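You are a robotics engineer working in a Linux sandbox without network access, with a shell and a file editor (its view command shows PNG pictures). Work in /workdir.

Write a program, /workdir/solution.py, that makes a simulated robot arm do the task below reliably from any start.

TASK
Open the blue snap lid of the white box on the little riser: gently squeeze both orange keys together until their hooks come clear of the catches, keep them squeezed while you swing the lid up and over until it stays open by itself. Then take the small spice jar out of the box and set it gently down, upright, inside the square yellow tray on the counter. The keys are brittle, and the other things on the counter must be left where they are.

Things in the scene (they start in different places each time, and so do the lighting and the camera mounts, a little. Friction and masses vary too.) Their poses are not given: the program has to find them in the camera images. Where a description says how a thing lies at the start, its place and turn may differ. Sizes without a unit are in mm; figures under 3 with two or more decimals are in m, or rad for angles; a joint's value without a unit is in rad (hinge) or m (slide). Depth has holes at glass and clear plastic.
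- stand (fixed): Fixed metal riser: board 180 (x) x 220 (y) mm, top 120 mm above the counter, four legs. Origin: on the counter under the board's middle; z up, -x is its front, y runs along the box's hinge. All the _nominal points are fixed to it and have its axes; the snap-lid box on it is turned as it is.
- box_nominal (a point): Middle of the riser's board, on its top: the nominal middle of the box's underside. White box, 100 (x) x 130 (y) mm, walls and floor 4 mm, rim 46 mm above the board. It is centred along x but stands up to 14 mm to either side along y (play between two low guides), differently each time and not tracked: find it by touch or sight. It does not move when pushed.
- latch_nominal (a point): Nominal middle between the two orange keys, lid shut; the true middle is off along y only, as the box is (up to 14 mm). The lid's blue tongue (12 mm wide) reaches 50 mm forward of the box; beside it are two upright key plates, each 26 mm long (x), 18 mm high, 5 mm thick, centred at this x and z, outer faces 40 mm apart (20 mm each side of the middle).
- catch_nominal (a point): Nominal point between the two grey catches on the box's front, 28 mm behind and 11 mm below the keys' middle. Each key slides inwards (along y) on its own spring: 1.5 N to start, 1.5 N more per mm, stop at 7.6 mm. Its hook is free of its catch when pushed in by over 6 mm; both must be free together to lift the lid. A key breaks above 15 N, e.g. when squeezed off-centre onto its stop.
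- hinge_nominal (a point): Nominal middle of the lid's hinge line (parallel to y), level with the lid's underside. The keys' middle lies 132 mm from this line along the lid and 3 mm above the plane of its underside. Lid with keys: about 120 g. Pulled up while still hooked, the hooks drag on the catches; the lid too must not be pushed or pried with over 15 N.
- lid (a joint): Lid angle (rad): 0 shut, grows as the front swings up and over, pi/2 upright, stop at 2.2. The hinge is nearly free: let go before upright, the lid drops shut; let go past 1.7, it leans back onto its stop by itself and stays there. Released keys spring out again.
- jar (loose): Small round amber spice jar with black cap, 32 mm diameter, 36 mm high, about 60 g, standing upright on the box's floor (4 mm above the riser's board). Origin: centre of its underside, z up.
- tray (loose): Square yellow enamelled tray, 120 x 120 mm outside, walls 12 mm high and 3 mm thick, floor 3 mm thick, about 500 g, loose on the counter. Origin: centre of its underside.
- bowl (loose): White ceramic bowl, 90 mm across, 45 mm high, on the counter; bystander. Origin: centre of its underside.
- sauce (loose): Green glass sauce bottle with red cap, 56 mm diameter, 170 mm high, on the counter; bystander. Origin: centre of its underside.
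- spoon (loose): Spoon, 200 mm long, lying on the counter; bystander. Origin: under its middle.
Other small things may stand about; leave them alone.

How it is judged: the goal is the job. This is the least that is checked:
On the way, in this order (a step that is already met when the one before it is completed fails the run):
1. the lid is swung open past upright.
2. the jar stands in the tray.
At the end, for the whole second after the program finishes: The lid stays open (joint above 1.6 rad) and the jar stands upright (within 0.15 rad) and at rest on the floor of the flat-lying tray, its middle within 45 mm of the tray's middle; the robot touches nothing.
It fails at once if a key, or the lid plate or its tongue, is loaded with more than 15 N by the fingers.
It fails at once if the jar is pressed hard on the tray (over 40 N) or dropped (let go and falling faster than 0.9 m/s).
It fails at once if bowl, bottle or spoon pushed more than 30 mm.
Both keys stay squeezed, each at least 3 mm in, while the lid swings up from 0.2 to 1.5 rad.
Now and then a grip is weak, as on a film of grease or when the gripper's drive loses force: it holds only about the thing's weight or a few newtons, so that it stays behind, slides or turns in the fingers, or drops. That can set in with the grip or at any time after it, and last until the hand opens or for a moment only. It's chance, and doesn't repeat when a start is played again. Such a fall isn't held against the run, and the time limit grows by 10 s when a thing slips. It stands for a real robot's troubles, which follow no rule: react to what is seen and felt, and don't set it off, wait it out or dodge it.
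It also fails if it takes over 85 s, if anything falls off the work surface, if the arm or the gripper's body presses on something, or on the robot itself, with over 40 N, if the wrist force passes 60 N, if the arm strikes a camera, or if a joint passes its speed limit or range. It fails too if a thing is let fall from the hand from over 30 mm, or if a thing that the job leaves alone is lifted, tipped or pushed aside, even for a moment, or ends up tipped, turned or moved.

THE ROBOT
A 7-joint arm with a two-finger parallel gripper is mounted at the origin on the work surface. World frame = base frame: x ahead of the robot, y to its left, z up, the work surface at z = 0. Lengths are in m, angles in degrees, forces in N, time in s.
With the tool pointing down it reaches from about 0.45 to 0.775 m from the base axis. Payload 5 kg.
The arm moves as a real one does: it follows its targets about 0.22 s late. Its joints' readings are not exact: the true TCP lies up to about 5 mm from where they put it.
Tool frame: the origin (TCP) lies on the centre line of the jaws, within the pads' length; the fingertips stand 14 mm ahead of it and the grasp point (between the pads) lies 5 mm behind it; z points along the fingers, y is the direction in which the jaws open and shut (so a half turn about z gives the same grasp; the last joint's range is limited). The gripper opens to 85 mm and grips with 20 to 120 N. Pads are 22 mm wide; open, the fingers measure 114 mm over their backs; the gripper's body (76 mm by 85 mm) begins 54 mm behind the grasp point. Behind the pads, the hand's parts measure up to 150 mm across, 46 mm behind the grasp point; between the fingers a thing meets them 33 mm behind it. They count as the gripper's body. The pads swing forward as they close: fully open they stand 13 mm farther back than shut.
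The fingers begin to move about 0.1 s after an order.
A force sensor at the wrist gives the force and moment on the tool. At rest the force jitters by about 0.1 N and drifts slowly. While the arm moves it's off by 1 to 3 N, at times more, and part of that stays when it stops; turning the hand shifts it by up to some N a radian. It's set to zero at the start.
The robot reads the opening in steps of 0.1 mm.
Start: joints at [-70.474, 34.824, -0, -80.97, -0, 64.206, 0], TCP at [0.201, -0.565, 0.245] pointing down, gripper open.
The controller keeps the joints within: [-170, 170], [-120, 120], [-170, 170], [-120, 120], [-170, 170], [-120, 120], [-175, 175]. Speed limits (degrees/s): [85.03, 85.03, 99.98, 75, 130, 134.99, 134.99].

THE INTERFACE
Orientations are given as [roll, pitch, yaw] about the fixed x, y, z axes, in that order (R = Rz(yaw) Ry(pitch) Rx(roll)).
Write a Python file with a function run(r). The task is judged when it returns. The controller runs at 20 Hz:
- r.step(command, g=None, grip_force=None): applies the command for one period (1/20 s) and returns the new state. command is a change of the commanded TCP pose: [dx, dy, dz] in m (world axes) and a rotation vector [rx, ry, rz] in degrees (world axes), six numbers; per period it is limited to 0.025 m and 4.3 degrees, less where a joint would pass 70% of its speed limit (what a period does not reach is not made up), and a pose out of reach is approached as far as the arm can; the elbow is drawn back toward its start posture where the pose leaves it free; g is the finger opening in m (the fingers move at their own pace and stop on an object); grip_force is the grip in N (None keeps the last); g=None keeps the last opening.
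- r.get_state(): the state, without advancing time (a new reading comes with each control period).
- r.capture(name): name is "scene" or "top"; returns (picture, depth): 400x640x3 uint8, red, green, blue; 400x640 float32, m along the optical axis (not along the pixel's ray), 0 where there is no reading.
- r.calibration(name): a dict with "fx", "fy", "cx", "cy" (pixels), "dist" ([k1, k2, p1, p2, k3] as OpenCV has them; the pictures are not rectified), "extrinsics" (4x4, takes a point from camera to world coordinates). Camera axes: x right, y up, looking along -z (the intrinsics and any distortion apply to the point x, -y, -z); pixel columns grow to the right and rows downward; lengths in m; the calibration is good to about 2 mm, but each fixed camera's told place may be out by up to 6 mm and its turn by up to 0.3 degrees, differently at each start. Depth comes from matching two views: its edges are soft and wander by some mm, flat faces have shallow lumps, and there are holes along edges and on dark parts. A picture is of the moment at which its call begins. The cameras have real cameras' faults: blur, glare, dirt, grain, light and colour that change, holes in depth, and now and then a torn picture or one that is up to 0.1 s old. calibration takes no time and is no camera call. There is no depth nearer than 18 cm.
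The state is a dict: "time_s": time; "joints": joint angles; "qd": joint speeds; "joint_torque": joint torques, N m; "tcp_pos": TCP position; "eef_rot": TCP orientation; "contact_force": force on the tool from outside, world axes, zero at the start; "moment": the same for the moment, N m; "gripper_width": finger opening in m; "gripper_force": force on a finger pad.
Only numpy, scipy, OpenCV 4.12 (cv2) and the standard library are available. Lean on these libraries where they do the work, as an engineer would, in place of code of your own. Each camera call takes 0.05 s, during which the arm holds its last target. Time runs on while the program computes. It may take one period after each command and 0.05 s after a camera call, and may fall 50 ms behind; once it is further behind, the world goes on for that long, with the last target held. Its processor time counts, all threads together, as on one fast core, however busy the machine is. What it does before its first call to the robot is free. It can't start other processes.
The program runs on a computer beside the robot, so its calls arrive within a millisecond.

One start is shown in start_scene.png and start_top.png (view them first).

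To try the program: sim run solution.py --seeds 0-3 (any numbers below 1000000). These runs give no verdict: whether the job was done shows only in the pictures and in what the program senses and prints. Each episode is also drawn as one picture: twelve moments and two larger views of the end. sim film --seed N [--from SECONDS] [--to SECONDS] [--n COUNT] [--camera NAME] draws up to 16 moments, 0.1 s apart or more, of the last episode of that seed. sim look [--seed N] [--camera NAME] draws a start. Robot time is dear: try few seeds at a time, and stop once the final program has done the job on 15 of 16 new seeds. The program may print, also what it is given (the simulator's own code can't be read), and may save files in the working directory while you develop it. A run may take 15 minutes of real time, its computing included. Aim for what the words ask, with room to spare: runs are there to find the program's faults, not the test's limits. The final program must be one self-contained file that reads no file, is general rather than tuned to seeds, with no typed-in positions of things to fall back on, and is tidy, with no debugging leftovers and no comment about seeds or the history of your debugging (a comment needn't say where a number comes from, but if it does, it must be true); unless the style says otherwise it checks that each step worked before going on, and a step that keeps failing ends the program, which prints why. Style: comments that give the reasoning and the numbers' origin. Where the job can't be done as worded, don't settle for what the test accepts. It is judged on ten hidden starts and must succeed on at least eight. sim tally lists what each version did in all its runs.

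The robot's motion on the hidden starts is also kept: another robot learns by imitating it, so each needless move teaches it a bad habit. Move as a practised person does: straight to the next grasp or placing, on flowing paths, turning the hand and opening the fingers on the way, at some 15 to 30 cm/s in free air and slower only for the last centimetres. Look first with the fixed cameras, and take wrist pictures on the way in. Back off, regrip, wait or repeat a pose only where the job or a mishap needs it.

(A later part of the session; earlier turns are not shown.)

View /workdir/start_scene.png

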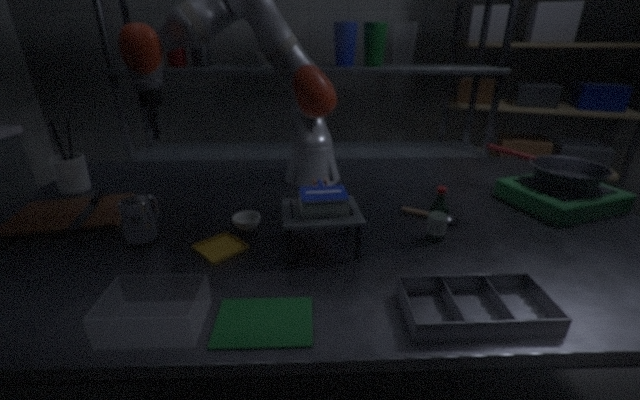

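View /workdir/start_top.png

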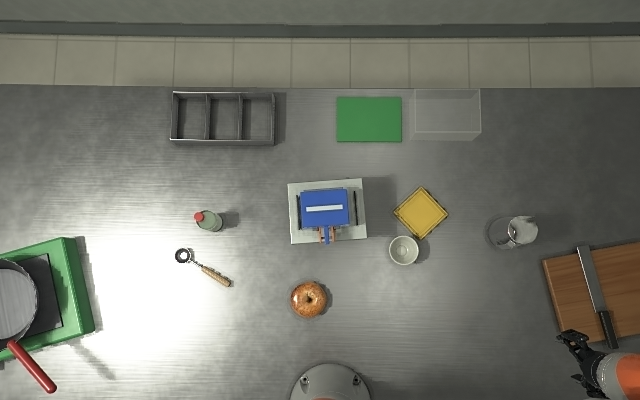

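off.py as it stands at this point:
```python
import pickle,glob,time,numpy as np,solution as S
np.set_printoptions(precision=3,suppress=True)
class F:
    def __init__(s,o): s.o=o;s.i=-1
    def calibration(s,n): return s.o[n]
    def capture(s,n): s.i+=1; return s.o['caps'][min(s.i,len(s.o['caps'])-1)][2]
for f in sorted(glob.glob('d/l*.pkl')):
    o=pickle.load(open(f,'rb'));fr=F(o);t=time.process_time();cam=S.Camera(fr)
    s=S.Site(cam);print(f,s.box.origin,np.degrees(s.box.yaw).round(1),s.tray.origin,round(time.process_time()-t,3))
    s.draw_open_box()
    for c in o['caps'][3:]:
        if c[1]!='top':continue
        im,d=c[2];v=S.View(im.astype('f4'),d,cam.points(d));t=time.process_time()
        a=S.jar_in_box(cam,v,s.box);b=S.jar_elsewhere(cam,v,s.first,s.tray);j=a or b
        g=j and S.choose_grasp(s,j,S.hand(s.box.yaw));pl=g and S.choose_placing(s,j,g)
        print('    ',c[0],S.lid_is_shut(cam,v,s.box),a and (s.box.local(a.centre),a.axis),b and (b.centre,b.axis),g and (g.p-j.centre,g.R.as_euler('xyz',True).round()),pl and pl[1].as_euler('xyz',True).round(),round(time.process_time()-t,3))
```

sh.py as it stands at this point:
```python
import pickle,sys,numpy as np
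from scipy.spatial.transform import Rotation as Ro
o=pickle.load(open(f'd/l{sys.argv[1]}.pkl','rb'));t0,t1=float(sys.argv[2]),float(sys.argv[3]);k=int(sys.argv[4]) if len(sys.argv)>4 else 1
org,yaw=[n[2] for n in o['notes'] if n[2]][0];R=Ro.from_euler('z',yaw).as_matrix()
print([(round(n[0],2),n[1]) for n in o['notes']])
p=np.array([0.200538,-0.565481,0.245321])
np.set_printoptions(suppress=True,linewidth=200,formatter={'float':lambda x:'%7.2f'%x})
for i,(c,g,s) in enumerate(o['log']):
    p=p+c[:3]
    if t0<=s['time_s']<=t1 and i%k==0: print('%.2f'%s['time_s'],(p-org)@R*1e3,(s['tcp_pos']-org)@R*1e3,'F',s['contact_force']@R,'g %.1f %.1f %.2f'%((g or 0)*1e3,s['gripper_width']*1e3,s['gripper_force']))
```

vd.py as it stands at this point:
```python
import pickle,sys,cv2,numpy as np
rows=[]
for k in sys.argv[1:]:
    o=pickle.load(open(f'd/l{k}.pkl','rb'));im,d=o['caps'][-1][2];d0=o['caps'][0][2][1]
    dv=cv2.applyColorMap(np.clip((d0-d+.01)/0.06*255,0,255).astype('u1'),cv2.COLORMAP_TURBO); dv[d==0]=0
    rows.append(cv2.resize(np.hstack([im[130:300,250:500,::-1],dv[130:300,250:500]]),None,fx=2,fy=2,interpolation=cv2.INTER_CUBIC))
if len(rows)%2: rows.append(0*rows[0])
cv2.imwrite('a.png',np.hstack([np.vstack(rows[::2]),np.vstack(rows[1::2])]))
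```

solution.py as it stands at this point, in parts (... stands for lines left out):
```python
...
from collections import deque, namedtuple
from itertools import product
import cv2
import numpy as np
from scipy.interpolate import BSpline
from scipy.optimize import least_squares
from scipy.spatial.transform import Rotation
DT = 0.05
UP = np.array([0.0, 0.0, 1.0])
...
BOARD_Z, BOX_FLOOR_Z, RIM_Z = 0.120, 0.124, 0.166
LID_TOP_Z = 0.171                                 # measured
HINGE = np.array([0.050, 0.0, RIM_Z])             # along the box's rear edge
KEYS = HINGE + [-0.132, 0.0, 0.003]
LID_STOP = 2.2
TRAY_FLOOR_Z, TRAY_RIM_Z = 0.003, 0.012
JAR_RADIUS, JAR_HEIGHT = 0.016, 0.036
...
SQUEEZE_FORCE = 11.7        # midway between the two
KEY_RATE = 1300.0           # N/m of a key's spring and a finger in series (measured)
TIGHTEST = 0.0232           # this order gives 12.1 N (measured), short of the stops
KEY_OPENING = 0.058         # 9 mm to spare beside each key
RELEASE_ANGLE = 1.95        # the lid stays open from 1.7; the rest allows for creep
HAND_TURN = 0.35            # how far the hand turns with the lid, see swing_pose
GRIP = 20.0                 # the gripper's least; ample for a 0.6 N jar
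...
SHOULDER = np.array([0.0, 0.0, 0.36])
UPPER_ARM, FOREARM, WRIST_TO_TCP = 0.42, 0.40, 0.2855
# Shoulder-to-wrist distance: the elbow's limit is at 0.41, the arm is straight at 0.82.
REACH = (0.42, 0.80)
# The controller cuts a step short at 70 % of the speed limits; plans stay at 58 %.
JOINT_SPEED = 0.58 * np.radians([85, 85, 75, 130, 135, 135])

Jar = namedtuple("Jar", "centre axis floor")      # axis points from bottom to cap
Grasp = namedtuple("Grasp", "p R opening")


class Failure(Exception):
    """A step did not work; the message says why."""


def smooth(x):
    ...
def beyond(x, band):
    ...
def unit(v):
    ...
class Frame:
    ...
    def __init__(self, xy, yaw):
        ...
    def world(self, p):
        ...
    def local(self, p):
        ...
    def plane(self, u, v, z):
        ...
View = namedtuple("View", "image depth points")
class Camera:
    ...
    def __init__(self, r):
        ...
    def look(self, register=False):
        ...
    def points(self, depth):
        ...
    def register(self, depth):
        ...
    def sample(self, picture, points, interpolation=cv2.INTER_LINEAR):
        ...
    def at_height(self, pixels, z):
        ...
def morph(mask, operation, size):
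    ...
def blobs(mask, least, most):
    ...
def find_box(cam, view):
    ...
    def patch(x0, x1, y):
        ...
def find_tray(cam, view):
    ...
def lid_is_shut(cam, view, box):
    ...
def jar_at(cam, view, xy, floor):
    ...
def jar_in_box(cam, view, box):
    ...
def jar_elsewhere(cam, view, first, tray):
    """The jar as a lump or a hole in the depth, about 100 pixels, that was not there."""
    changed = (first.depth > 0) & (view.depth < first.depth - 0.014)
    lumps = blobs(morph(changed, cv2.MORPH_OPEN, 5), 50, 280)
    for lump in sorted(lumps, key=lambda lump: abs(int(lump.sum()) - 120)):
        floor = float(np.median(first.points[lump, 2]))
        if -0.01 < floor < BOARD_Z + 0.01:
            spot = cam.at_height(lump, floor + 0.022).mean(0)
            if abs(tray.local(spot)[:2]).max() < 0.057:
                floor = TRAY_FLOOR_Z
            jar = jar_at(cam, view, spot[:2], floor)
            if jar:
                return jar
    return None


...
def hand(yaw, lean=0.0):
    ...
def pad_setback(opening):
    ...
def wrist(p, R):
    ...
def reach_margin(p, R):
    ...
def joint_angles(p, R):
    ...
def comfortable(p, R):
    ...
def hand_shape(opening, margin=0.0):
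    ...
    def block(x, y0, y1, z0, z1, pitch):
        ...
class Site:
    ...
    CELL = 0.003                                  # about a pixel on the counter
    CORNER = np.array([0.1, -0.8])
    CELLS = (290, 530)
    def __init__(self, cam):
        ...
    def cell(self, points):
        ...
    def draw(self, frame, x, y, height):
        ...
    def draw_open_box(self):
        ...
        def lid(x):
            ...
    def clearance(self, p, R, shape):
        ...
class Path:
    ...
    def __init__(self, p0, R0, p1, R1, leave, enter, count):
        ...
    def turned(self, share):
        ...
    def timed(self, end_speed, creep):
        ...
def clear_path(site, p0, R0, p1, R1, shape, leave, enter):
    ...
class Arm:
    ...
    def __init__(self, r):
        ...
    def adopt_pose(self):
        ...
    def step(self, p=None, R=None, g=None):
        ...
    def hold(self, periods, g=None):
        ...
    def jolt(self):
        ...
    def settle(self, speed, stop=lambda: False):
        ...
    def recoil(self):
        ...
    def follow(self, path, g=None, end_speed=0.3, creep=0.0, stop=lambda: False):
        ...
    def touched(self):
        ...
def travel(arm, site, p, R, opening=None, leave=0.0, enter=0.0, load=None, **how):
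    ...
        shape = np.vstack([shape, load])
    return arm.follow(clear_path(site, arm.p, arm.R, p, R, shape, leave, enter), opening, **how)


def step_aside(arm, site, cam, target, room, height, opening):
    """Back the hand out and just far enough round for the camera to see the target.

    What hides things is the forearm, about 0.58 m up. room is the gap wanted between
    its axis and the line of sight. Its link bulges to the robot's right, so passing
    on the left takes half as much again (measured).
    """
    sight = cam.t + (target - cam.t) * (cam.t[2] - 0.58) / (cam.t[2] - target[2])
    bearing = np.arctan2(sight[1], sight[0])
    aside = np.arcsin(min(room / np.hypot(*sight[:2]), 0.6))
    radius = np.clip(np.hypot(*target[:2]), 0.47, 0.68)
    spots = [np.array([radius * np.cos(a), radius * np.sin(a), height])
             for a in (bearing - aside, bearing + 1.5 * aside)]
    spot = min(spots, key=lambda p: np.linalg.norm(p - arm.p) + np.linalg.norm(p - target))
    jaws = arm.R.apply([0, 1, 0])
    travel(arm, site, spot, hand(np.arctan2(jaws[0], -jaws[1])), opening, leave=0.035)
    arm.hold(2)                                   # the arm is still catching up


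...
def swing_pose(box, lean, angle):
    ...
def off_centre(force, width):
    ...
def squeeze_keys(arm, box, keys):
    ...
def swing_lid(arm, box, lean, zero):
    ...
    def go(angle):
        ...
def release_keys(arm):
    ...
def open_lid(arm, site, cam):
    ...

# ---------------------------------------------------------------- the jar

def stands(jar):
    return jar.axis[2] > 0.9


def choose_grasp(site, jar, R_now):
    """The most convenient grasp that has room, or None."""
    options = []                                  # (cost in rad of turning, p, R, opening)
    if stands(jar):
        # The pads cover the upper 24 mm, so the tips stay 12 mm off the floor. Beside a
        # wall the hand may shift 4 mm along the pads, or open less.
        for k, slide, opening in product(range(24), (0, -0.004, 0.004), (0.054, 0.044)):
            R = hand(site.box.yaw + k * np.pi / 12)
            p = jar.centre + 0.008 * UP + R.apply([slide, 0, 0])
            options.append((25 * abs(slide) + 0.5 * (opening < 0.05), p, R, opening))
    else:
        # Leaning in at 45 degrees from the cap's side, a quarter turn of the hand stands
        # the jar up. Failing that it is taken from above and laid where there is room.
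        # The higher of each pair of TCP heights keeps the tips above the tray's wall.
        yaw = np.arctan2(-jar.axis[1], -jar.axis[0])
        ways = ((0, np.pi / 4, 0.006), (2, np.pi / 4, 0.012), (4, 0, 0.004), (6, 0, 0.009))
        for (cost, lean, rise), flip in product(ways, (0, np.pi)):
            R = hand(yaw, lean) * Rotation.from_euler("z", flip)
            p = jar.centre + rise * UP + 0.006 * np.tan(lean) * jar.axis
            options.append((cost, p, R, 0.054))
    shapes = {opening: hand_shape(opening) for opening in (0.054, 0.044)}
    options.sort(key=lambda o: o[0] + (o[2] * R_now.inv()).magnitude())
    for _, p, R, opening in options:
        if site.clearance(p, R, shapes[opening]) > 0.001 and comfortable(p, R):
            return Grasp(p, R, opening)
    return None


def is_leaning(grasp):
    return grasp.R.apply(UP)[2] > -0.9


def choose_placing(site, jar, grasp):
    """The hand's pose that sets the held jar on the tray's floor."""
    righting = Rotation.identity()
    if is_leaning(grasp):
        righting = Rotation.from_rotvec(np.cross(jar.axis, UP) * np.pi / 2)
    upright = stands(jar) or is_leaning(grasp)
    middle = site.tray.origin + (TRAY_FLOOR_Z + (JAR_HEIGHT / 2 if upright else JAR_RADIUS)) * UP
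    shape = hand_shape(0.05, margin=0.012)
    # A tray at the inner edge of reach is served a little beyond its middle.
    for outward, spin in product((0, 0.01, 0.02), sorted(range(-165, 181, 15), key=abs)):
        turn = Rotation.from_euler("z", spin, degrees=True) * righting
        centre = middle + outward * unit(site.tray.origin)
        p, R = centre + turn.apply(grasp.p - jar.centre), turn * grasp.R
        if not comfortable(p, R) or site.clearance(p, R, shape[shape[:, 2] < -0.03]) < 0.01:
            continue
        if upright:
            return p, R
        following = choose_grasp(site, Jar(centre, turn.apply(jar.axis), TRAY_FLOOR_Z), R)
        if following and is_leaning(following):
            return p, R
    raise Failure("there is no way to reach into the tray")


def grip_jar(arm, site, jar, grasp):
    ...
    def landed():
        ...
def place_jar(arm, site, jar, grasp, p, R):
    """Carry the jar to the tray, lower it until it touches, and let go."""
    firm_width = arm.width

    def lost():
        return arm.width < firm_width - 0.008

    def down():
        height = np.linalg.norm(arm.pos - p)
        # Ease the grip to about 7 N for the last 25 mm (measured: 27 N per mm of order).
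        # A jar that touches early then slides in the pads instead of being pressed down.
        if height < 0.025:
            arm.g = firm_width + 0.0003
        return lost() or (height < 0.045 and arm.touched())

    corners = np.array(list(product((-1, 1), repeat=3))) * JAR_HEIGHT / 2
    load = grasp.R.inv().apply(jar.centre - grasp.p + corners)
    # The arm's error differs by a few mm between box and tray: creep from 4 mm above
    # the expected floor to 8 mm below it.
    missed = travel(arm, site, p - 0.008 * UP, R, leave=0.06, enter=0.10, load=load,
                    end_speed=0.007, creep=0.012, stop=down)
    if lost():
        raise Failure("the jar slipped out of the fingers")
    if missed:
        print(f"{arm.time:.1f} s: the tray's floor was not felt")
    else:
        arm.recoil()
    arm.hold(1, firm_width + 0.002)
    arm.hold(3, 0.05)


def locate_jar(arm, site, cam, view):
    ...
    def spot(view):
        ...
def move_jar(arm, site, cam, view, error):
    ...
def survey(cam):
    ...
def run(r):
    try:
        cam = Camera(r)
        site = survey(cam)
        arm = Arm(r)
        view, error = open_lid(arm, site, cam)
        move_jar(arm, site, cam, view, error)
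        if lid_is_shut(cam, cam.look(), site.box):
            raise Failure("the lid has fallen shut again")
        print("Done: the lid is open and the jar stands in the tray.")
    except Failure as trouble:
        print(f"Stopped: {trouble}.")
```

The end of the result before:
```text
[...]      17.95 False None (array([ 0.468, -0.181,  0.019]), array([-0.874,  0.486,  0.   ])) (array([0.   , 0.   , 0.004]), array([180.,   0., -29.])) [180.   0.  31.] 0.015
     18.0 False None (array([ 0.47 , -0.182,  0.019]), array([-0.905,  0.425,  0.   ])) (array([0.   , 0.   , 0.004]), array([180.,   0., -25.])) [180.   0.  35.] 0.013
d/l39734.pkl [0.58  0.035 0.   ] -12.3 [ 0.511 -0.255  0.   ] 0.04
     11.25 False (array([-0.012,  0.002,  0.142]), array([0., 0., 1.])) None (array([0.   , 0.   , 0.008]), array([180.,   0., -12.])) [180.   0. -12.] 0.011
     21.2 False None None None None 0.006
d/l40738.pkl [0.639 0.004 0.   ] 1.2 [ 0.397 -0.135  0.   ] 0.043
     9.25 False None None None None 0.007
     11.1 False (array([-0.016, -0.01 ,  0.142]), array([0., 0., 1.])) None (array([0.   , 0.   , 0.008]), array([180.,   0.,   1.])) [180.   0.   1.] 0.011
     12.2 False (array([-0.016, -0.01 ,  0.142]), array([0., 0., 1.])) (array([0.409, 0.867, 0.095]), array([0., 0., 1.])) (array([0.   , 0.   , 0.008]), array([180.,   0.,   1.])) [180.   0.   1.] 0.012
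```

```bash
cd /workdir; python3 - <<'E'
s=open('solution.py').read()
def rep(a,b):
    global s
    assert s.count(a)==1,a
    s=s.replace(a,b)
rep('''        if -0.01 < floor < BOARD_Z + 0.01:
            spot = cam.at_height(lump, floor + 0.022).mean(0)
''','''        spot = cam.at_height(lump, floor + 0.022).mean(0)
        # Only the counter and the riser count: depth flickers on shiny things.
        if np.hypot(*spot[:2]) < 0.85 and min(abs(floor), abs(floor - BOARD_Z)) < 0.015:
''')
rep('''    What hides things is the forearm, about 0.58 m up. room is the gap wanted between
    its axis and the line of sight. Its link bulges to the robot's right, so passing
    on the left takes half as much again (measured).
    """
    sight = cam.t + (target - cam.t) * (cam.t[2] - 0.58) / (cam.t[2] - target[2])
    bearing = np.arctan2(sight[1], sight[0])
    aside = np.arcsin(min(room / np.hypot(*sight[:2]), 0.6))
''','''    What hides things is the hand, about 0.32 m up, and the forearm at 0.58 m. room is
    the gap wanted between their axes and the line of sight. The forearm bulges to the
    robot's right, so passing on the left takes half as much again (measured).
    """
    sight = cam.t + np.outer(cam.t[2] - [0.32, 0.58], target - cam.t) / (cam.t[2] - target[2])
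    bearing = np.arctan2(sight[:, 1], sight[:, 0])
    aside = np.arcsin(np.minimum(room / np.hypot(sight[:, 0], sight[:, 1]), 0.6))
''')
rep("(bearing - aside, bearing + 1.5 * aside)","(min(bearing - aside), max(bearing + 1.5 * aside))")
rep('Grasp = namedtuple("Grasp", "p R opening")','Grasp = namedtuple("Grasp", "p R opening rights")   # rights: suits standing a lying jar up')
a=s.index("def choose_grasp");b=s.index("def choose_placing")
s=s[:a]+'''def grasp_options(site, jar):
    """Ways to take the jar, each with a cost counted in rad of needless turning."""
    if stands(jar):
        # The pads cover the upper 24 mm, so the tips stay 12 mm off the floor. Beside a
        # wall the hand may shift 4 mm along the pads or open less; at the edge of its
        # reach it may lean.
        ways = ((0, 0, 0, 0.054), (0.1, -0.004, 0, 0.054), (0.1, 0.004, 0, 0.054),
                (0.5, 0, 0, 0.044), (2, 0, -0.4, 0.054), (2, 0, 0.4, 0.054))
        for (cost, slide, lean, opening), k in product(ways, range(24)):
            R = hand(site.box.yaw + k * np.pi / 12, lean)
            yield cost, Grasp(jar.centre + 0.008 * UP + R.apply([slide, 0, 0]), R, opening, False)
    else:
        # Leaning in at 45 degrees from the cap's side, a quarter turn of the hand stands
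        # the jar up. Failing that it is taken as it can be and laid where there is room.
        # The lower TCP heights leave the tips 4 to 6 mm off the floor, the higher ones
        # keep them above the tray's wall.
        yaw = np.arctan2(-jar.axis[1], -jar.axis[0])
        ways = ((0, np.pi / 4, 0.006), (2, np.pi / 4, 0.012), (4, 0, 0.004), (6, 0, 0.009),
                (8, -0.5, 0.007), (8, 0.5, 0.007))
        for (cost, lean, rise), flip in product(ways, (0, np.pi)):
            R = hand(yaw, lean) * Rotation.from_euler("z", flip)
            p = jar.centre + rise * UP + 0.006 * np.tan(lean) * jar.axis
            yield cost, Grasp(p, R, 0.054, lean == np.pi / 4)


def choose_grasp(site, jar, R_now):
    """The most convenient grasp that has room, or None."""
    options = sorted(grasp_options(site, jar),
                     key=lambda option: option[0] + (option[1].R * R_now.inv()).magnitude())
    for _, grasp in options:
        if (site.clearance(grasp.p, grasp.R, hand_shape(grasp.opening)) > 0.001
                and comfortable(grasp.p, grasp.R)):
            return grasp
    return None


'''+s[b:]
s=s.replace("is_leaning(grasp)","grasp.rights").replace("is_leaning(following)","following.rights")
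open('solution.py','w').write(s)
E
python3 off.py | grep -A4 38062;  ./go 0-3 | tee out
```

```text
d/l38062.pkl [0.508 0.057 0.   ] -5.5 [ 0.428 -0.159  0.   ] 0.042
     11.55 False (array([-0.028,  0.001,  0.142]), array([0., 0., 1.])) None (array([0.   , 0.   , 0.008]), array([180.,   0.,  -5.])) [180.   0.  -5.] 0.012
seed 0: ran (20.55 s)
  peaks (forces smoothed over 0.04 s; joint_speed as a share of its limit): {'wrist_N': 9.88, 'joint_speed': 0.56}
  printed:
    box [0.577 0.04 ] -22 tray [ 0.641 -0.326]
    jar 11.2s box [-0.018  0.009  0.142] tray [0.053 0.385] axis [0. 0. 1.]
    jar 19.1s box [ 0.198 -0.316  0.021] tray [-0.001 -0.001] axis [0. 0. 1.]
    Done: the lid is open and the jar stands in the tray.
    squee 1.9s F4 dy3.8 | swing 3.7s F4 Fy1.4 pad9.3-11.8 | relea 0.4s F3 | step_ 1.4s F2 | grip_ 2.1s F5 | place 4.4s F7 z29.4 pad8 | step_ 1.3s F2
    log 38129 t 19.25 drop None
seed 1: ran (20.8 s)
  peaks (forces smoothed over 0.04 s; joint_speed as a share of its limit): {'wrist_N': 17.67, 'joint_speed': 0.54}
  printed:
    box [0.629 0.181] 35 tray [ 0.466 -0.241]
    jar 11.4s box [-0.018 -0.012  0.142] tray [0.319 0.29 ] axis [0. 0. 1.]
    jar 19.4s box [-0.377 -0.249  0.021] tray [0.    0.001] axis [0. 0. 1.]
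    Done: the lid is open and the jar stands in the tray.
    squee 1.9s F3 dy-3.7 | swing 3.7s F5 Fy1.7 pad9.2-11.8 | relea 0.4s F2 | step_ 1.2s F2 | grip_ 2.2s F3 | place 4.3s F16 z28.4 pad9 | step_ 1.3s F2
    log 38065 t 19.5 drop None
seed 2: ran (20.5 s)
  peaks (forces smoothed over 0.04 s; joint_speed as a share of its limit): {'wrist_N': 12.51, 'joint_speed': 0.52}
  printed:
    box [0.632 0.124] -16 tray [ 0.631 -0.252]
    jar 11.3s box [-0.025  0.     0.142] tray [0.262 0.281] axis [0. 0. 1.]
    jar 19.1s box [ 0.11  -0.357  0.021] tray [ 0.005 -0.002] axis [0. 0. 1.]
    Done: the lid is open and the jar stands in the tray.
    squee 1.9s F2 dy-0.8 | swing 3.7s F5 Fy2.9 pad9.3-11.8 | relea 0.4s F2 | step_ 1.2s F2 | grip_ 2.1s F3 | place 4.1s F10 z29.1 pad9 | step_ 1.3s F2
    log 37847 t 19.2 drop None
seed 3: ran (19.75 s)
  peaks (forces smoothed over 0.04 s; joint_speed as a share of its limit): {'wrist_N': 15.95, 'joint_speed': 0.56}
  printed:
    box [0.639 0.004] 1 tray [ 0.397 -0.135]
    jar 10.9s box [-0.017 -0.01   0.142] tray [0.244 0.086] axis [0. 0. 1.]
    jar 18.3s box [-0.242 -0.131  0.021] tray [0.002 0.002] axis [0. 0. 1.]
    Done: the lid is open and the jar stands in the tray.
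    squee 1.9s F3 dy-1.9 | swing 3.7s F5 Fy2.2 pad9.3-11.8 | relea 0.4s F2 | step_ 1.2s F2 | grip_ 2.0s F3 | place 3.9s F15 z28.3 pad9 | step_ 1.4s F2
    log 40738 t 18.45 drop None
seed 0 drawn, picture: /workdir/pics/film_23_0.png
seed 1 drawn, picture: /workdir/pics/film_23_1.png
seed 2 drawn, picture: /workdir/pics/film_23_2.png
seed 3 drawn, picture: /workdir/pics/film_23_3.png
4 run
Traceback (most recent call last):
  File "/workdir/off.py", line 15, in <module>
    g=j and S.choose_grasp(s,j,S.hand(s.box.yaw));pl=g and S.choose_placing(s,j,g)
                                                           ~~~~~~~~~~~~~~~~^^^^^^^
  File "/workdir/solution.py", line 773, in choose_placing
    raise Failure("there is no way to reach into the tray")
solution.Failure: there is no way to reach into the tray
```

```bash
cd /workdir; cat > t.py <<'E'
exec(open('off.py').read().split('for f in')[0])
o=pickle.load(open('d/l38062.pkl','rb'));fr=F(o);cam=S.Camera(fr);s=S.Site(cam);s.draw_open_box()
j=S.Jar(np.array([.317,-.222,.016]),np.array([-.881,-.473,0]),0)
g=S.choose_grasp(s,j,S.hand(0));print(g.p,g.R.as_euler('xyz',True),g.rights)
for spin in range(-165,181,30):
    turn=S.Rotation.from_euler('z',spin,degrees=True);c=s.tray.origin+.019*S.UP
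    p,R=c+turn.apply(g.p-j.centre),turn*g.R;sh=S.hand_shape(.05,.012)
    f=S.choose_grasp(s,S.Jar(c,turn.apply(j.axis),.003),R)
    print(spin,turn.apply(j.axis),S.comfortable(p,R),np.degrees(S.joint_angles(p,R)).round(),s.clearance(p,R,sh[sh[:,2]<-.03]).round(3),f and f.rights)
E
python3 t.py
cat > pl.py <<'E'
import pickle,sys,numpy as np,cv2
ims=[]
for k in sys.argv[1:]:
    o=pickle.load(open(f'd/l{k}.pkl','rb'));L=[l[2] for l in o['log']];t=np.array([s['time_s'] for s in L]);P=np.array([s['tcp_pos'] for s in L])
    v=np.linalg.norm(np.gradient(P,t,axis=0),axis=1);im=np.full((260,1500,3),255,'u1');sc=1480/t[-1]
    for y,c in((v*700,(200,0,0)),(P[:,2]*700,(0,150,0)),(np.array([s['gripper_width'] for s in L])*2500,(150,150,150)),(np.array([np.linalg.norm(s['contact_force']) for s in L])*10,(0,0,255))):
        cv2.polylines(im,[np.c_[t*sc,250-y].astype('i4')],False,c,1,cv2.LINE_AA)
    for n in o['notes']: cv2.putText(im,n[1][:5],(int(n[0]*sc),12),0,.4,(0,0,0))
    print(k,'gaps',[(round(a,2),round(b,2)) for a,b in zip(t,np.diff(t)) if b>.06])
    ims.append(im)
cv2.imwrite('a.png',np.vstack(ims))
E
python3 pl.py 38129 38065 40738
```

View /workdir/a.png

View /workdir/pics/film_23_1.png

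```text
[ 0.32  -0.22   0.023] [180.     28.648  28.231] False
-165 [0.729 0.685 0.   ] True [[-38.  45. 118.  68.  31.  35.]] 0.035 False
-135 [0.288 0.957 0.   ] True [[-37.  49. 106.  41.  44.  35.]] 0.035 False
-105 [-0.229  0.973  0.   ] True [[-33.  53.  95.  24.  56.  27.]] 0.035 False
-75 [-0.685  0.729  0.   ] True [[-26.  56.  88.  11.  64.  13.]] 0.035 False
-45 [-0.957  0.288  0.   ] True [[-20.  57.  85.  -1.  67.  -2.]] 0.035 False
-15 [-0.973 -0.229  0.   ] True [[-13.  55.  89. -14.  63. -17.]] 0.018 False
15 [-0.729 -0.685  0.   ] True [[ -7.  52.  98. -27.  53. -29.]] 0.003 True
45 [-0.288 -0.957  0.   ] True [[ -3.  48. 109. -46.  41. -37.]] -0.028 True
75 [ 0.229 -0.973  0.   ] False [[ -3.  44. 121. -78.  28. -32.]] 0.005 True
105 [ 0.685 -0.729  0.   ] False [[ -10.   42.  130. -131.   23.  -13.]] 0.035 True
135 [ 0.957 -0.288  0.   ] False [[-22.  41. 133. 174.  23.   1.]] 0.035 True
165 [0.973 0.229 0.   ] False [[-33.  42. 128. 117.  23.  18.]] 0.035 True
38129 gaps [(np.float64(11.05), np.float64(0.2))]
38065 gaps [(np.float64(11.25), np.float64(0.2))]
40738 gaps [(np.float64(10.8), np.float64(0.2))]
```

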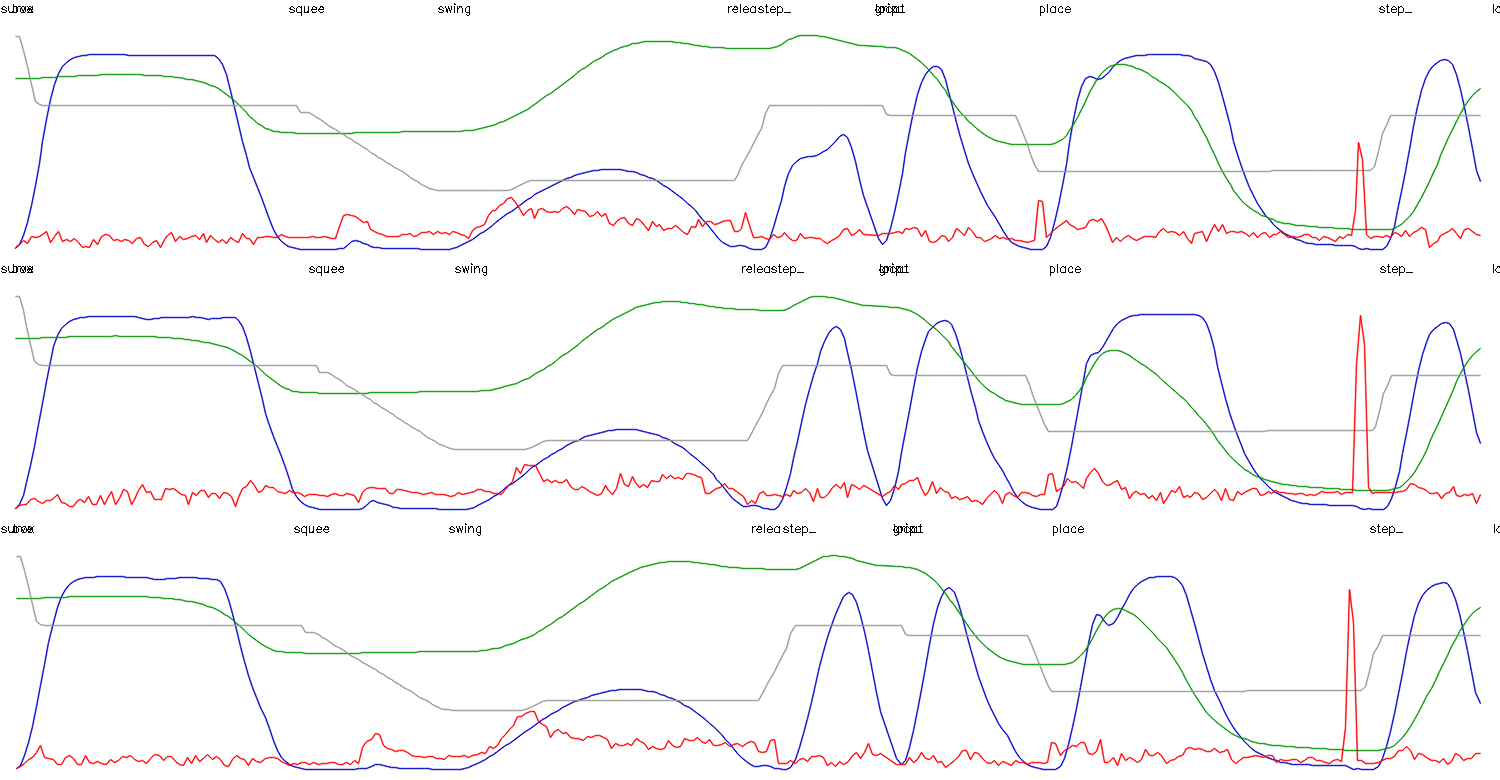

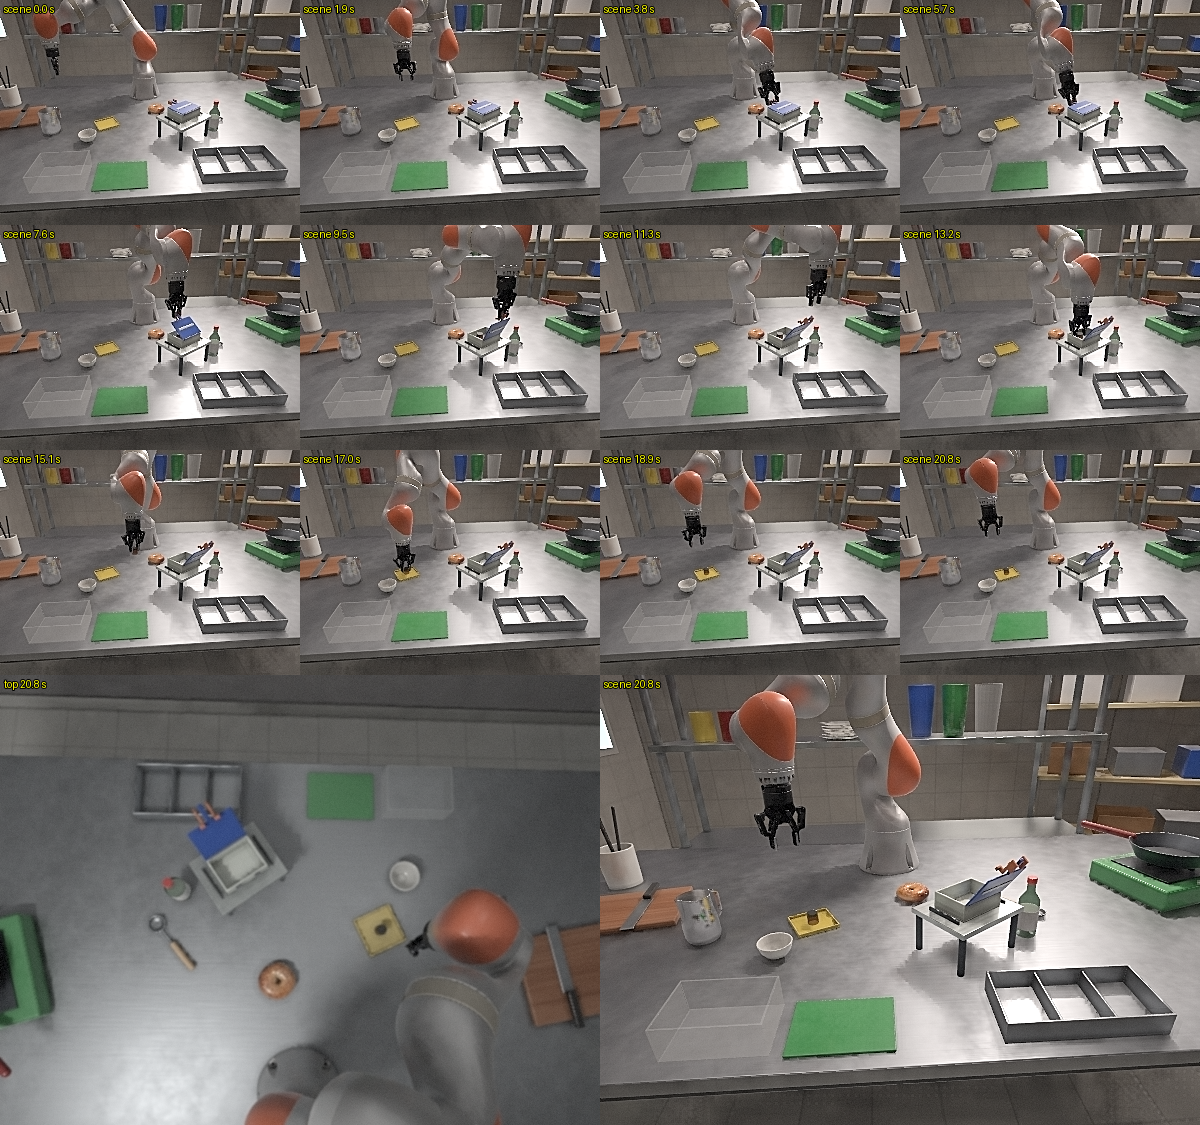

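```bash
cd /workdir; python3 - <<'E'
s=open('solution.py').read()
def rep(a,b):
    global s
    assert s.count(a)==1,a
    s=s.replace(a,b)
rep('''    # A tray at the inner edge of reach is served a little beyond its middle.
''','''    second_best = None
    # A tray at the inner edge of reach is served a little beyond its middle.
''')
rep('''        following = choose_grasp(site, Jar(centre, turn.apply(jar.axis), TRAY_FLOOR_Z), R)
        if following and following.rights:
            return p, R
    raise Failure("there is no way to reach into the tray")
''','''        # A jar that is only laid down should point so that the next grasp can right it.
        following = choose_grasp(site, Jar(centre, turn.apply(jar.axis), TRAY_FLOOR_Z), R)
        if following and following.rights:
            return p, R
        second_best = second_best or (p, R)
    if second_best is None:
        raise Failure("there is no way to reach into the tray")
    return second_best
''')
rep('''< 0.006:
                return
''','''< 0.006:
                arm.hold(1, 0.02)                 # so the fingers visibly shut if it slips
                return
''')
rep("firm_width + 0.0003\n","firm_width + 0.00038\n")
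rep("about 7 N for the last","about 6 N for the last")
rep('''    # The arm's error differs by a few mm between box and tray: creep from 4 mm above
    # the expected floor to 8 mm below it.''','''    # The arm's error differs by a mm or two between box and tray, and the contact is
    # stiff (measured: 50 N/mm): creep from 2 mm above the expected floor to 8 mm below.''')
rep("end_speed=0.007, creep=0.012","end_speed=0.005, creep=0.010")
rep('''< 0.035:
            return
''','''< 0.035:
            if lid_is_shut(cam, view, site.box):
                raise Failure("the lid has fallen shut again")
            return
''')
rep('''        if lid_is_shut(cam, cam.look(), site.box):
            raise Failure("the lid has fallen shut again")
''','')
open('solution.py','w').write(s)
E
DROP="(0.2,1.6)" ./go 8-13 | tee out
```

```text
seed 8: ran (19.5 s)
  peaks (forces smoothed over 0.04 s; joint_speed as a share of its limit): {'wrist_N': 5.22, 'joint_speed': 0.57}
  printed:
    box [0.508 0.057] -5 tray [ 0.428 -0.159]
    jar 11.4s box [-0.028  0.001  0.142] tray [0.193 0.116] axis [0. 0. 1.]
    14.6 s: the jar slipped out of the fingers
    jar 18.2s box [-0.03   0.009  0.14 ] tray [0.198 0.123] axis [-0.183  0.983  0.   ]
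    Stopped: the jar is where the hand cannot take it.
    squee 1.9s F2 dy0.6 | swing 3.7s F4 Fy2.1 pad9.3-11.8 | relea 0.4s F2 | step_ 1.7s F2 | grip_ 2.1s F6 | step_ 1.1s F3
    log 38062 t 18.2 drop 0.4955617299074957
seed 9: ran (17.45 s)
  peaks (forces smoothed over 0.04 s; joint_speed as a share of its limit): {'wrist_N': 4.63, 'joint_speed': 0.56}
  printed:
    box [0.655 0.017] -18 tray [ 0.52  -0.163]
    jar 11.1s box [-0.027 -0.003  0.142] tray [ 0.215 -0.016] axis [0. 0. 1.]
    14.2 s: the jar slipped out of the fingers
    jar 16.1s box [0.018 0.007 0.14 ] tray [ 0.231 -0.059] axis [-0.32   0.947  0.   ]
    Stopped: the jar is where the hand cannot take it.
    squee 1.9s F3 dy1.0 | swing 3.7s F5 Fy2.3 pad9.3-11.8 | relea 0.4s F2 | step_ 1.2s F2 | grip_ 2.1s F3 | step_ 1.2s F4
    log 39539 t 16.15 drop 0.408795348082828
seed 10: ran (23.95 s)
  peaks (forces smoothed over 0.04 s; joint_speed as a share of its limit): {'wrist_N': 12.21, 'joint_speed': 0.58}
  printed:
    box [ 0.523 -0.019] -37 tray [ 0.393 -0.21 ]
    jar 11.1s box [-0.019  0.01   0.142] tray [ 0.243 -0.008] axis [0. 0. 1.]
    13.7 s: the jar slipped out of the fingers
    jar 15.2s box [-0.019  0.009  0.142] tray [ 0.242 -0.007] axis [0. 0. 1.]
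    jar 22.6s box [ 0.01  -0.228  0.021] tray [0.003 0.001] axis [0. 0. 1.]
    Done: the lid is open and the jar stands in the tray.
    squee 1.9s F1 dy-0.2 | swing 3.7s F4 Fy2.1 pad9.3-11.7 | relea 0.4s F2 | step_ 1.5s F2 | grip_ 2.1s F6 | step_ 1.2s F3 | grip_ 2.2s F6 | place 3.8s F8 z28.5 pad7 | step_ 1.3s F3
    log 37700 t 22.65 drop 1.555980546544358
seed 11: ran (25.6 s)
  peaks (forces smoothed over 0.04 s; joint_speed as a share of its limit): {'wrist_N': 12.94, 'joint_speed': 0.5}
  printed:
    box [0.64 0.1 ] -36 tray [ 0.502 -0.278]
    jar 11.2s box [-0.011  0.003  0.142] tray [0.402 0.072] axis [0. 0. 1.]
    14.4 s: the jar slipped out of the fingers
    jar 15.9s box [-0.01   0.013  0.142] tray [0.412 0.069] axis [0. 0. 1.]
    jar 24.3s box [ 0.11  -0.384  0.021] tray [ 0.003 -0.002] axis [0. 0. 1.]
    Done: the lid is open and the jar stands in the tray.
    squee 1.9s F3 dy-1.2 | swing 3.7s F4 Fy2.5 pad9.3-11.8 | relea 0.4s F2 | step_ 1.0s F3 | grip_ 2.1s F3 | step_ 1.2s F3 | grip_ 2.7s F3 | place 4.2s F11 z28.6 pad7 | step_ 1.3s F2
    log 39200 t 24.3 drop 0.38982953644762985
seed 12: ran (41.9 s, 0.05 s of it while the program computed)
  peaks (forces smoothed over 0.04 s; joint_speed as a share of its limit): {'wrist_N': 8.86, 'joint_speed': 0.59}
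  printed:
    box [0.431 0.254] -12 tray [ 0.639 -0.28 ]
    jar 12.1s box [-0.012  0.009  0.142] tray [0.021 0.587] axis [0. 0. 1.]
    16.1 s: the jar slipped out of the fingers
    jar 18.5s box [ 0.13  -0.298  0.014] tray [-0.047  0.256] axis [0.4   0.916 0.   ]
    jar 27.6s box [ 0.317 -0.476  0.019] tray [-0.     0.002] axis [0.483 0.876 0.   ]
    jar 33.1s box [ 0.317 -0.475  0.019] tray [0.    0.002] axis [0.528 0.849 0.   ]
    jar 40.5s box [ 0.316 -0.485  0.021] tray [-0.007 -0.005] axis [0. 0. 1.]
    Done: the lid is open and the jar stands in the tray.
    squee 1.9s F2 dy-0.3 | swing 3.7s F3 Fy2.1 pad9.2-11.8 | relea 0.4s F2 | step_ 1.6s F2 | grip_ 2.4s F6 | step_ 1.2s F4 | grip_ 3.5s F9 | place 3.7s F10 z21.8 pad12 | step_ 1.3s F2 | grip_ 3.2s F4 | place 0.4s F4 z25.2 pad20 | step_ 1.4s F3 | grip_ 3.2s F4 | place 2.8s F6 z32.3 pad7 | step_ 1.4s F4
    log 38896 t 40.55 drop 1.03017848368084
seed 13: ran (26.45 s)
  peaks (forces smoothed over 0.04 s; joint_speed as a share of its limit): {'wrist_N': 4.68, 'joint_speed': 0.56}
  printed:
    box [0.596 0.048] -8 tray [ 0.572 -0.401]
    jar 11.2s box [-0.013  0.011  0.142] tray [0.417 0.199] axis [0. 0. 1.]
    14.7 s: the jar slipped out of the fingers
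    Stopped: the jar is nowhere to be seen.
    squee 1.9s F3 dy-0.9 | swing 3.7s F4 Fy2.1 pad9.3-11.8 | relea 0.4s F2 | step_ 1.4s F2 | grip_ 2.1s F4 | step_ 1.1s F4
    log 40473 t 25.15 drop 0.7442589610184966
seed 8 drawn, picture: /workdir/pics/film_29_8.png
seed 9 drawn, picture: /workdir/pics/film_29_9.png
seed 10 drawn, picture: /workdir/pics/film_29_10.png
seed 11 drawn, picture: /workdir/pics/film_29_11.png
seed 12 drawn, picture: /workdir/pics/film_29_12.png
seed 13 drawn, picture: /workdir/pics/film_29_13.png
6 run
```

View /workdir/pics/film_29_13.png

View /workdir/pics/film_29_12.png

```bash
cd /workdir; python3 sh.py 37700 12.8 14.2 | cut -c1-130
```

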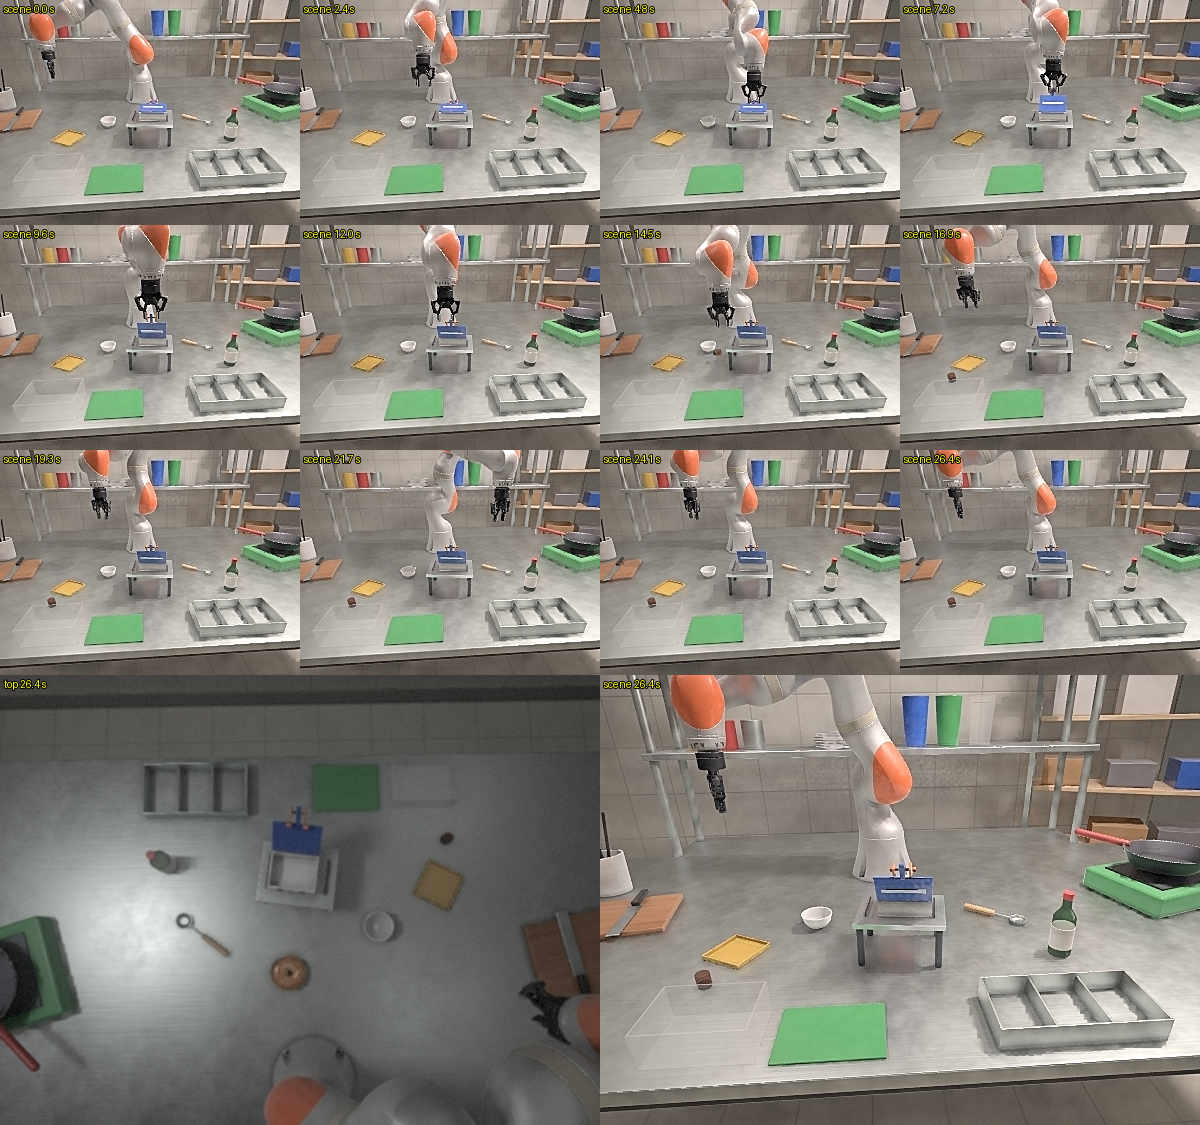

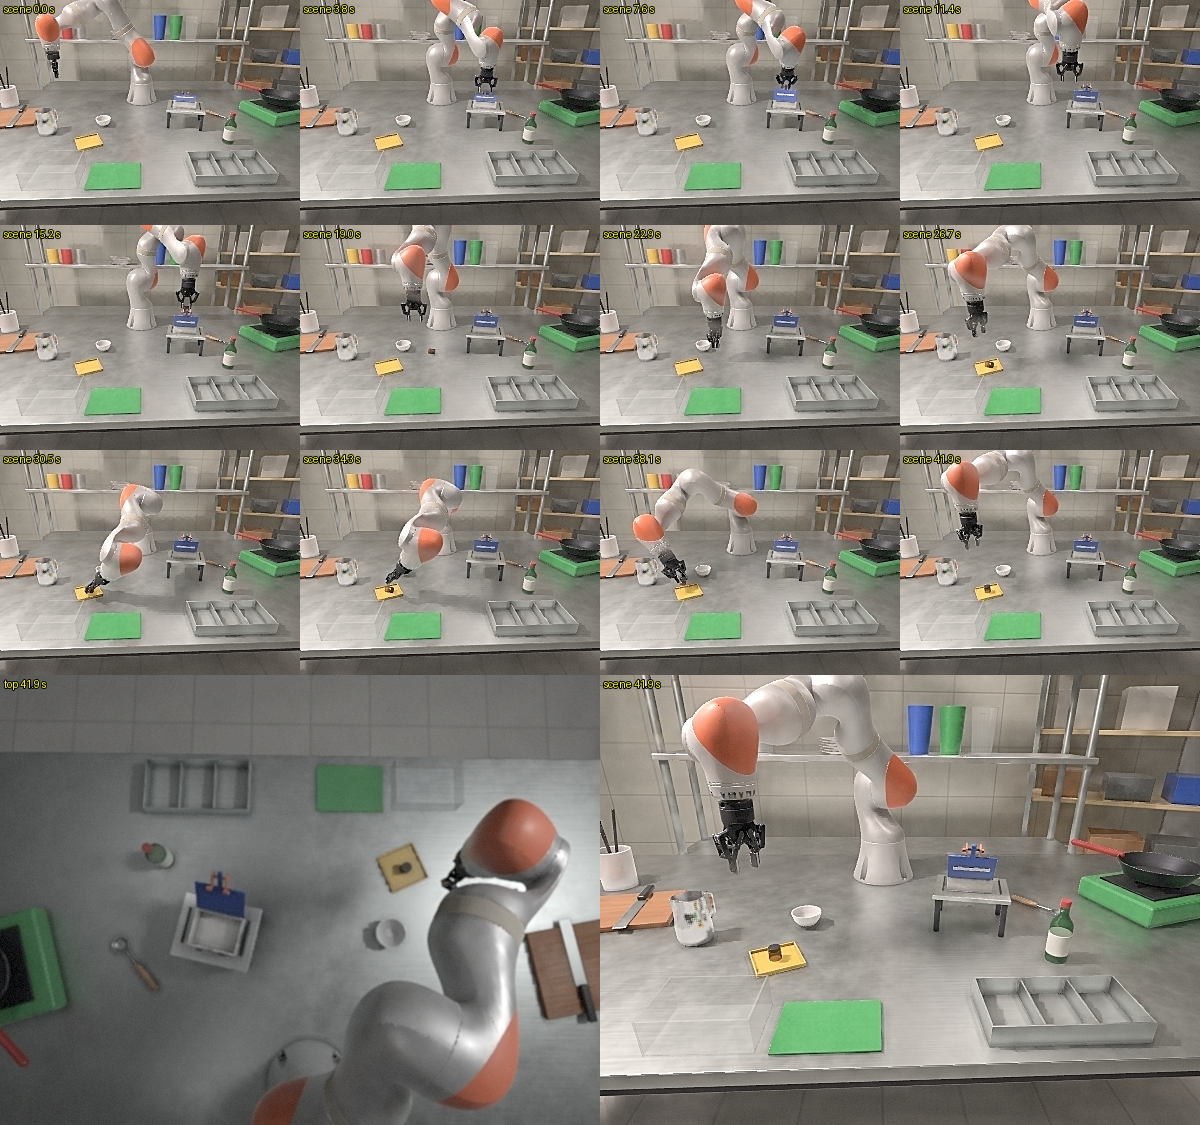

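```text
[(0.0, 'survey'), (0.15, 'box'), (3.5, 'squeeze_keys'), (5.4, 'swing_lid'), (9.1, 'release_keys'), (9.5, 'step_aside'), (11.1, 'lo
12.80 [ -19.00    9.77  150.00] [ -19.00    9.74  150.78] F [   0.23   -0.07    0.02] g 46.0 54.0 0.00
12.85 [ -19.00    9.77  150.00] [ -19.00    9.75  150.49] F [   0.41   -0.32    0.24] g 42.0 50.2 0.00
12.90 [ -19.00    9.77  150.00] [ -19.00    9.76  150.31] F [   0.15   -0.22    0.17] g 38.0 46.2 0.00
12.95 [ -19.00    9.77  150.00] [ -19.00    9.76  150.19] F [   0.21   -0.07    0.26] g 34.0 42.2 0.00
13.00 [ -19.00    9.77  150.00] [ -19.00    9.76  150.12] F [   0.18   -0.32    0.11] g 30.0 38.2 0.00
13.05 [ -19.00    9.77  150.00] [ -19.00    9.77  150.07] F [   0.25   -0.40    0.13] g 26.0 34.2 0.00
13.10 [ -19.00    9.77  150.00] [ -18.95    9.80  150.13] F [  -0.48   -0.78    5.91] g 22.0 31.3 19.75
13.15 [ -19.00    9.77  150.00] [ -18.94    9.81  150.14] F [  -0.51   -0.69    5.01] g 20.0 31.3 19.65
13.20 [ -19.00    9.77  151.70] [ -18.94    9.81  150.13] F [  -0.46   -0.84    5.26] g 20.0 31.3 19.67
13.25 [ -19.00    9.77  155.01] [ -18.97    9.78  150.20] F [   0.30    0.07   -0.32] g 20.0 31.3 19.85
13.30 [ -19.00    9.75  160.03] [ -19.03    9.75  150.64] F [   0.15   -0.26   -1.18] g 20.0 31.3 19.84
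13.35 [ -18.99    9.69  166.79] [ -19.07    9.71  151.92] F [  -0.07   -0.23   -1.60] g 20.0 31.7 6.93
13.40 [ -18.96    9.49  175.29] [ -19.08    9.70  154.33] F [  -0.25   -0.29   -1.45] g 20.0 31.8 3.79
13.45 [ -18.88    8.84  185.50] [ -19.07    9.68  158.05] F [   0.43   -0.38   -1.45] g 20.0 31.8 3.27
13.50 [ -18.64    6.95  197.31] [ -19.02    9.60  163.23] F [  -0.12    0.10   -1.13] g 20.0 31.8 2.53
13.55 [ -17.96    1.69  209.74] [ -18.89    9.31  169.97] F [   0.35    0.29   -1.13] g 20.0 31.7 1.69
13.60 [ -16.65   -8.60  218.85] [ -18.72    8.56  178.24] F [   0.49    0.28   -0.96] g 20.0 28.2 0.00
13.65 [ -14.99  -21.60  223.50] [ -18.33    6.47  187.67] F [  -0.08    1.36   -0.28] g 20.0 20.9 0.00
13.70 [ -14.99  -21.60  223.50] [ -17.60    2.17  197.19] F [  -0.59    2.18    0.66] g 54.0 20.1 0.00
13.75 [ -14.99  -21.60  223.50] [ -16.63   -3.96  205.49] F [   0.06   -0.38    1.84] g 54.0 20.0 0.00
13.80 [ -14.99  -21.60  223.50] [ -15.86   -9.54  211.68] F [   0.59   -1.91    1.32] g 54.0 25.9 0.00
13.85 [ -14.99  -21.60  223.50] [ -15.42  -13.65  215.91] F [   0.77   -1.52    0.80] g 54.0 33.3 0.00
13.90 [ -14.99  -21.60  224.78] [ -15.20  -16.46  218.69] F [   0.34   -0.58    0.67] g 54.0 40.8 0.00
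13.95 [ -14.96  -21.66  227.62] [ -15.10  -18.32  220.54] F [  -0.08   -0.74    0.19] g 54.0 48.2 0.00
14.00 [ -14.73  -22.18  232.02] [ -15.06  -19.54  222.08] F [  -0.01   -0.34   -0.37] g 54.0 53.6 0.00
14.05 [ -13.69  -24.54  237.42] [ -15.04  -20.36  223.89] F [  -0.15   -0.41   -0.85] g 54.0 54.0 0.00
14.10 [ -11.26  -30.04  242.03] [ -14.93  -21.10  226.37] F [   0.06    0.10   -1.06] g 54.0 54.0 0.00
14.15 [  -7.74  -38.02  245.05] [ -14.51  -22.28  229.62] F [  -0.37    0.61   -0.74] g 54.0 54.0 0.00
14.20 [  -3.43  -47.79  246.89] [ -13.50  -24.60  233.30] F [  -0.54    0.98   -0.06] g 54.0 54.0 0.00
```

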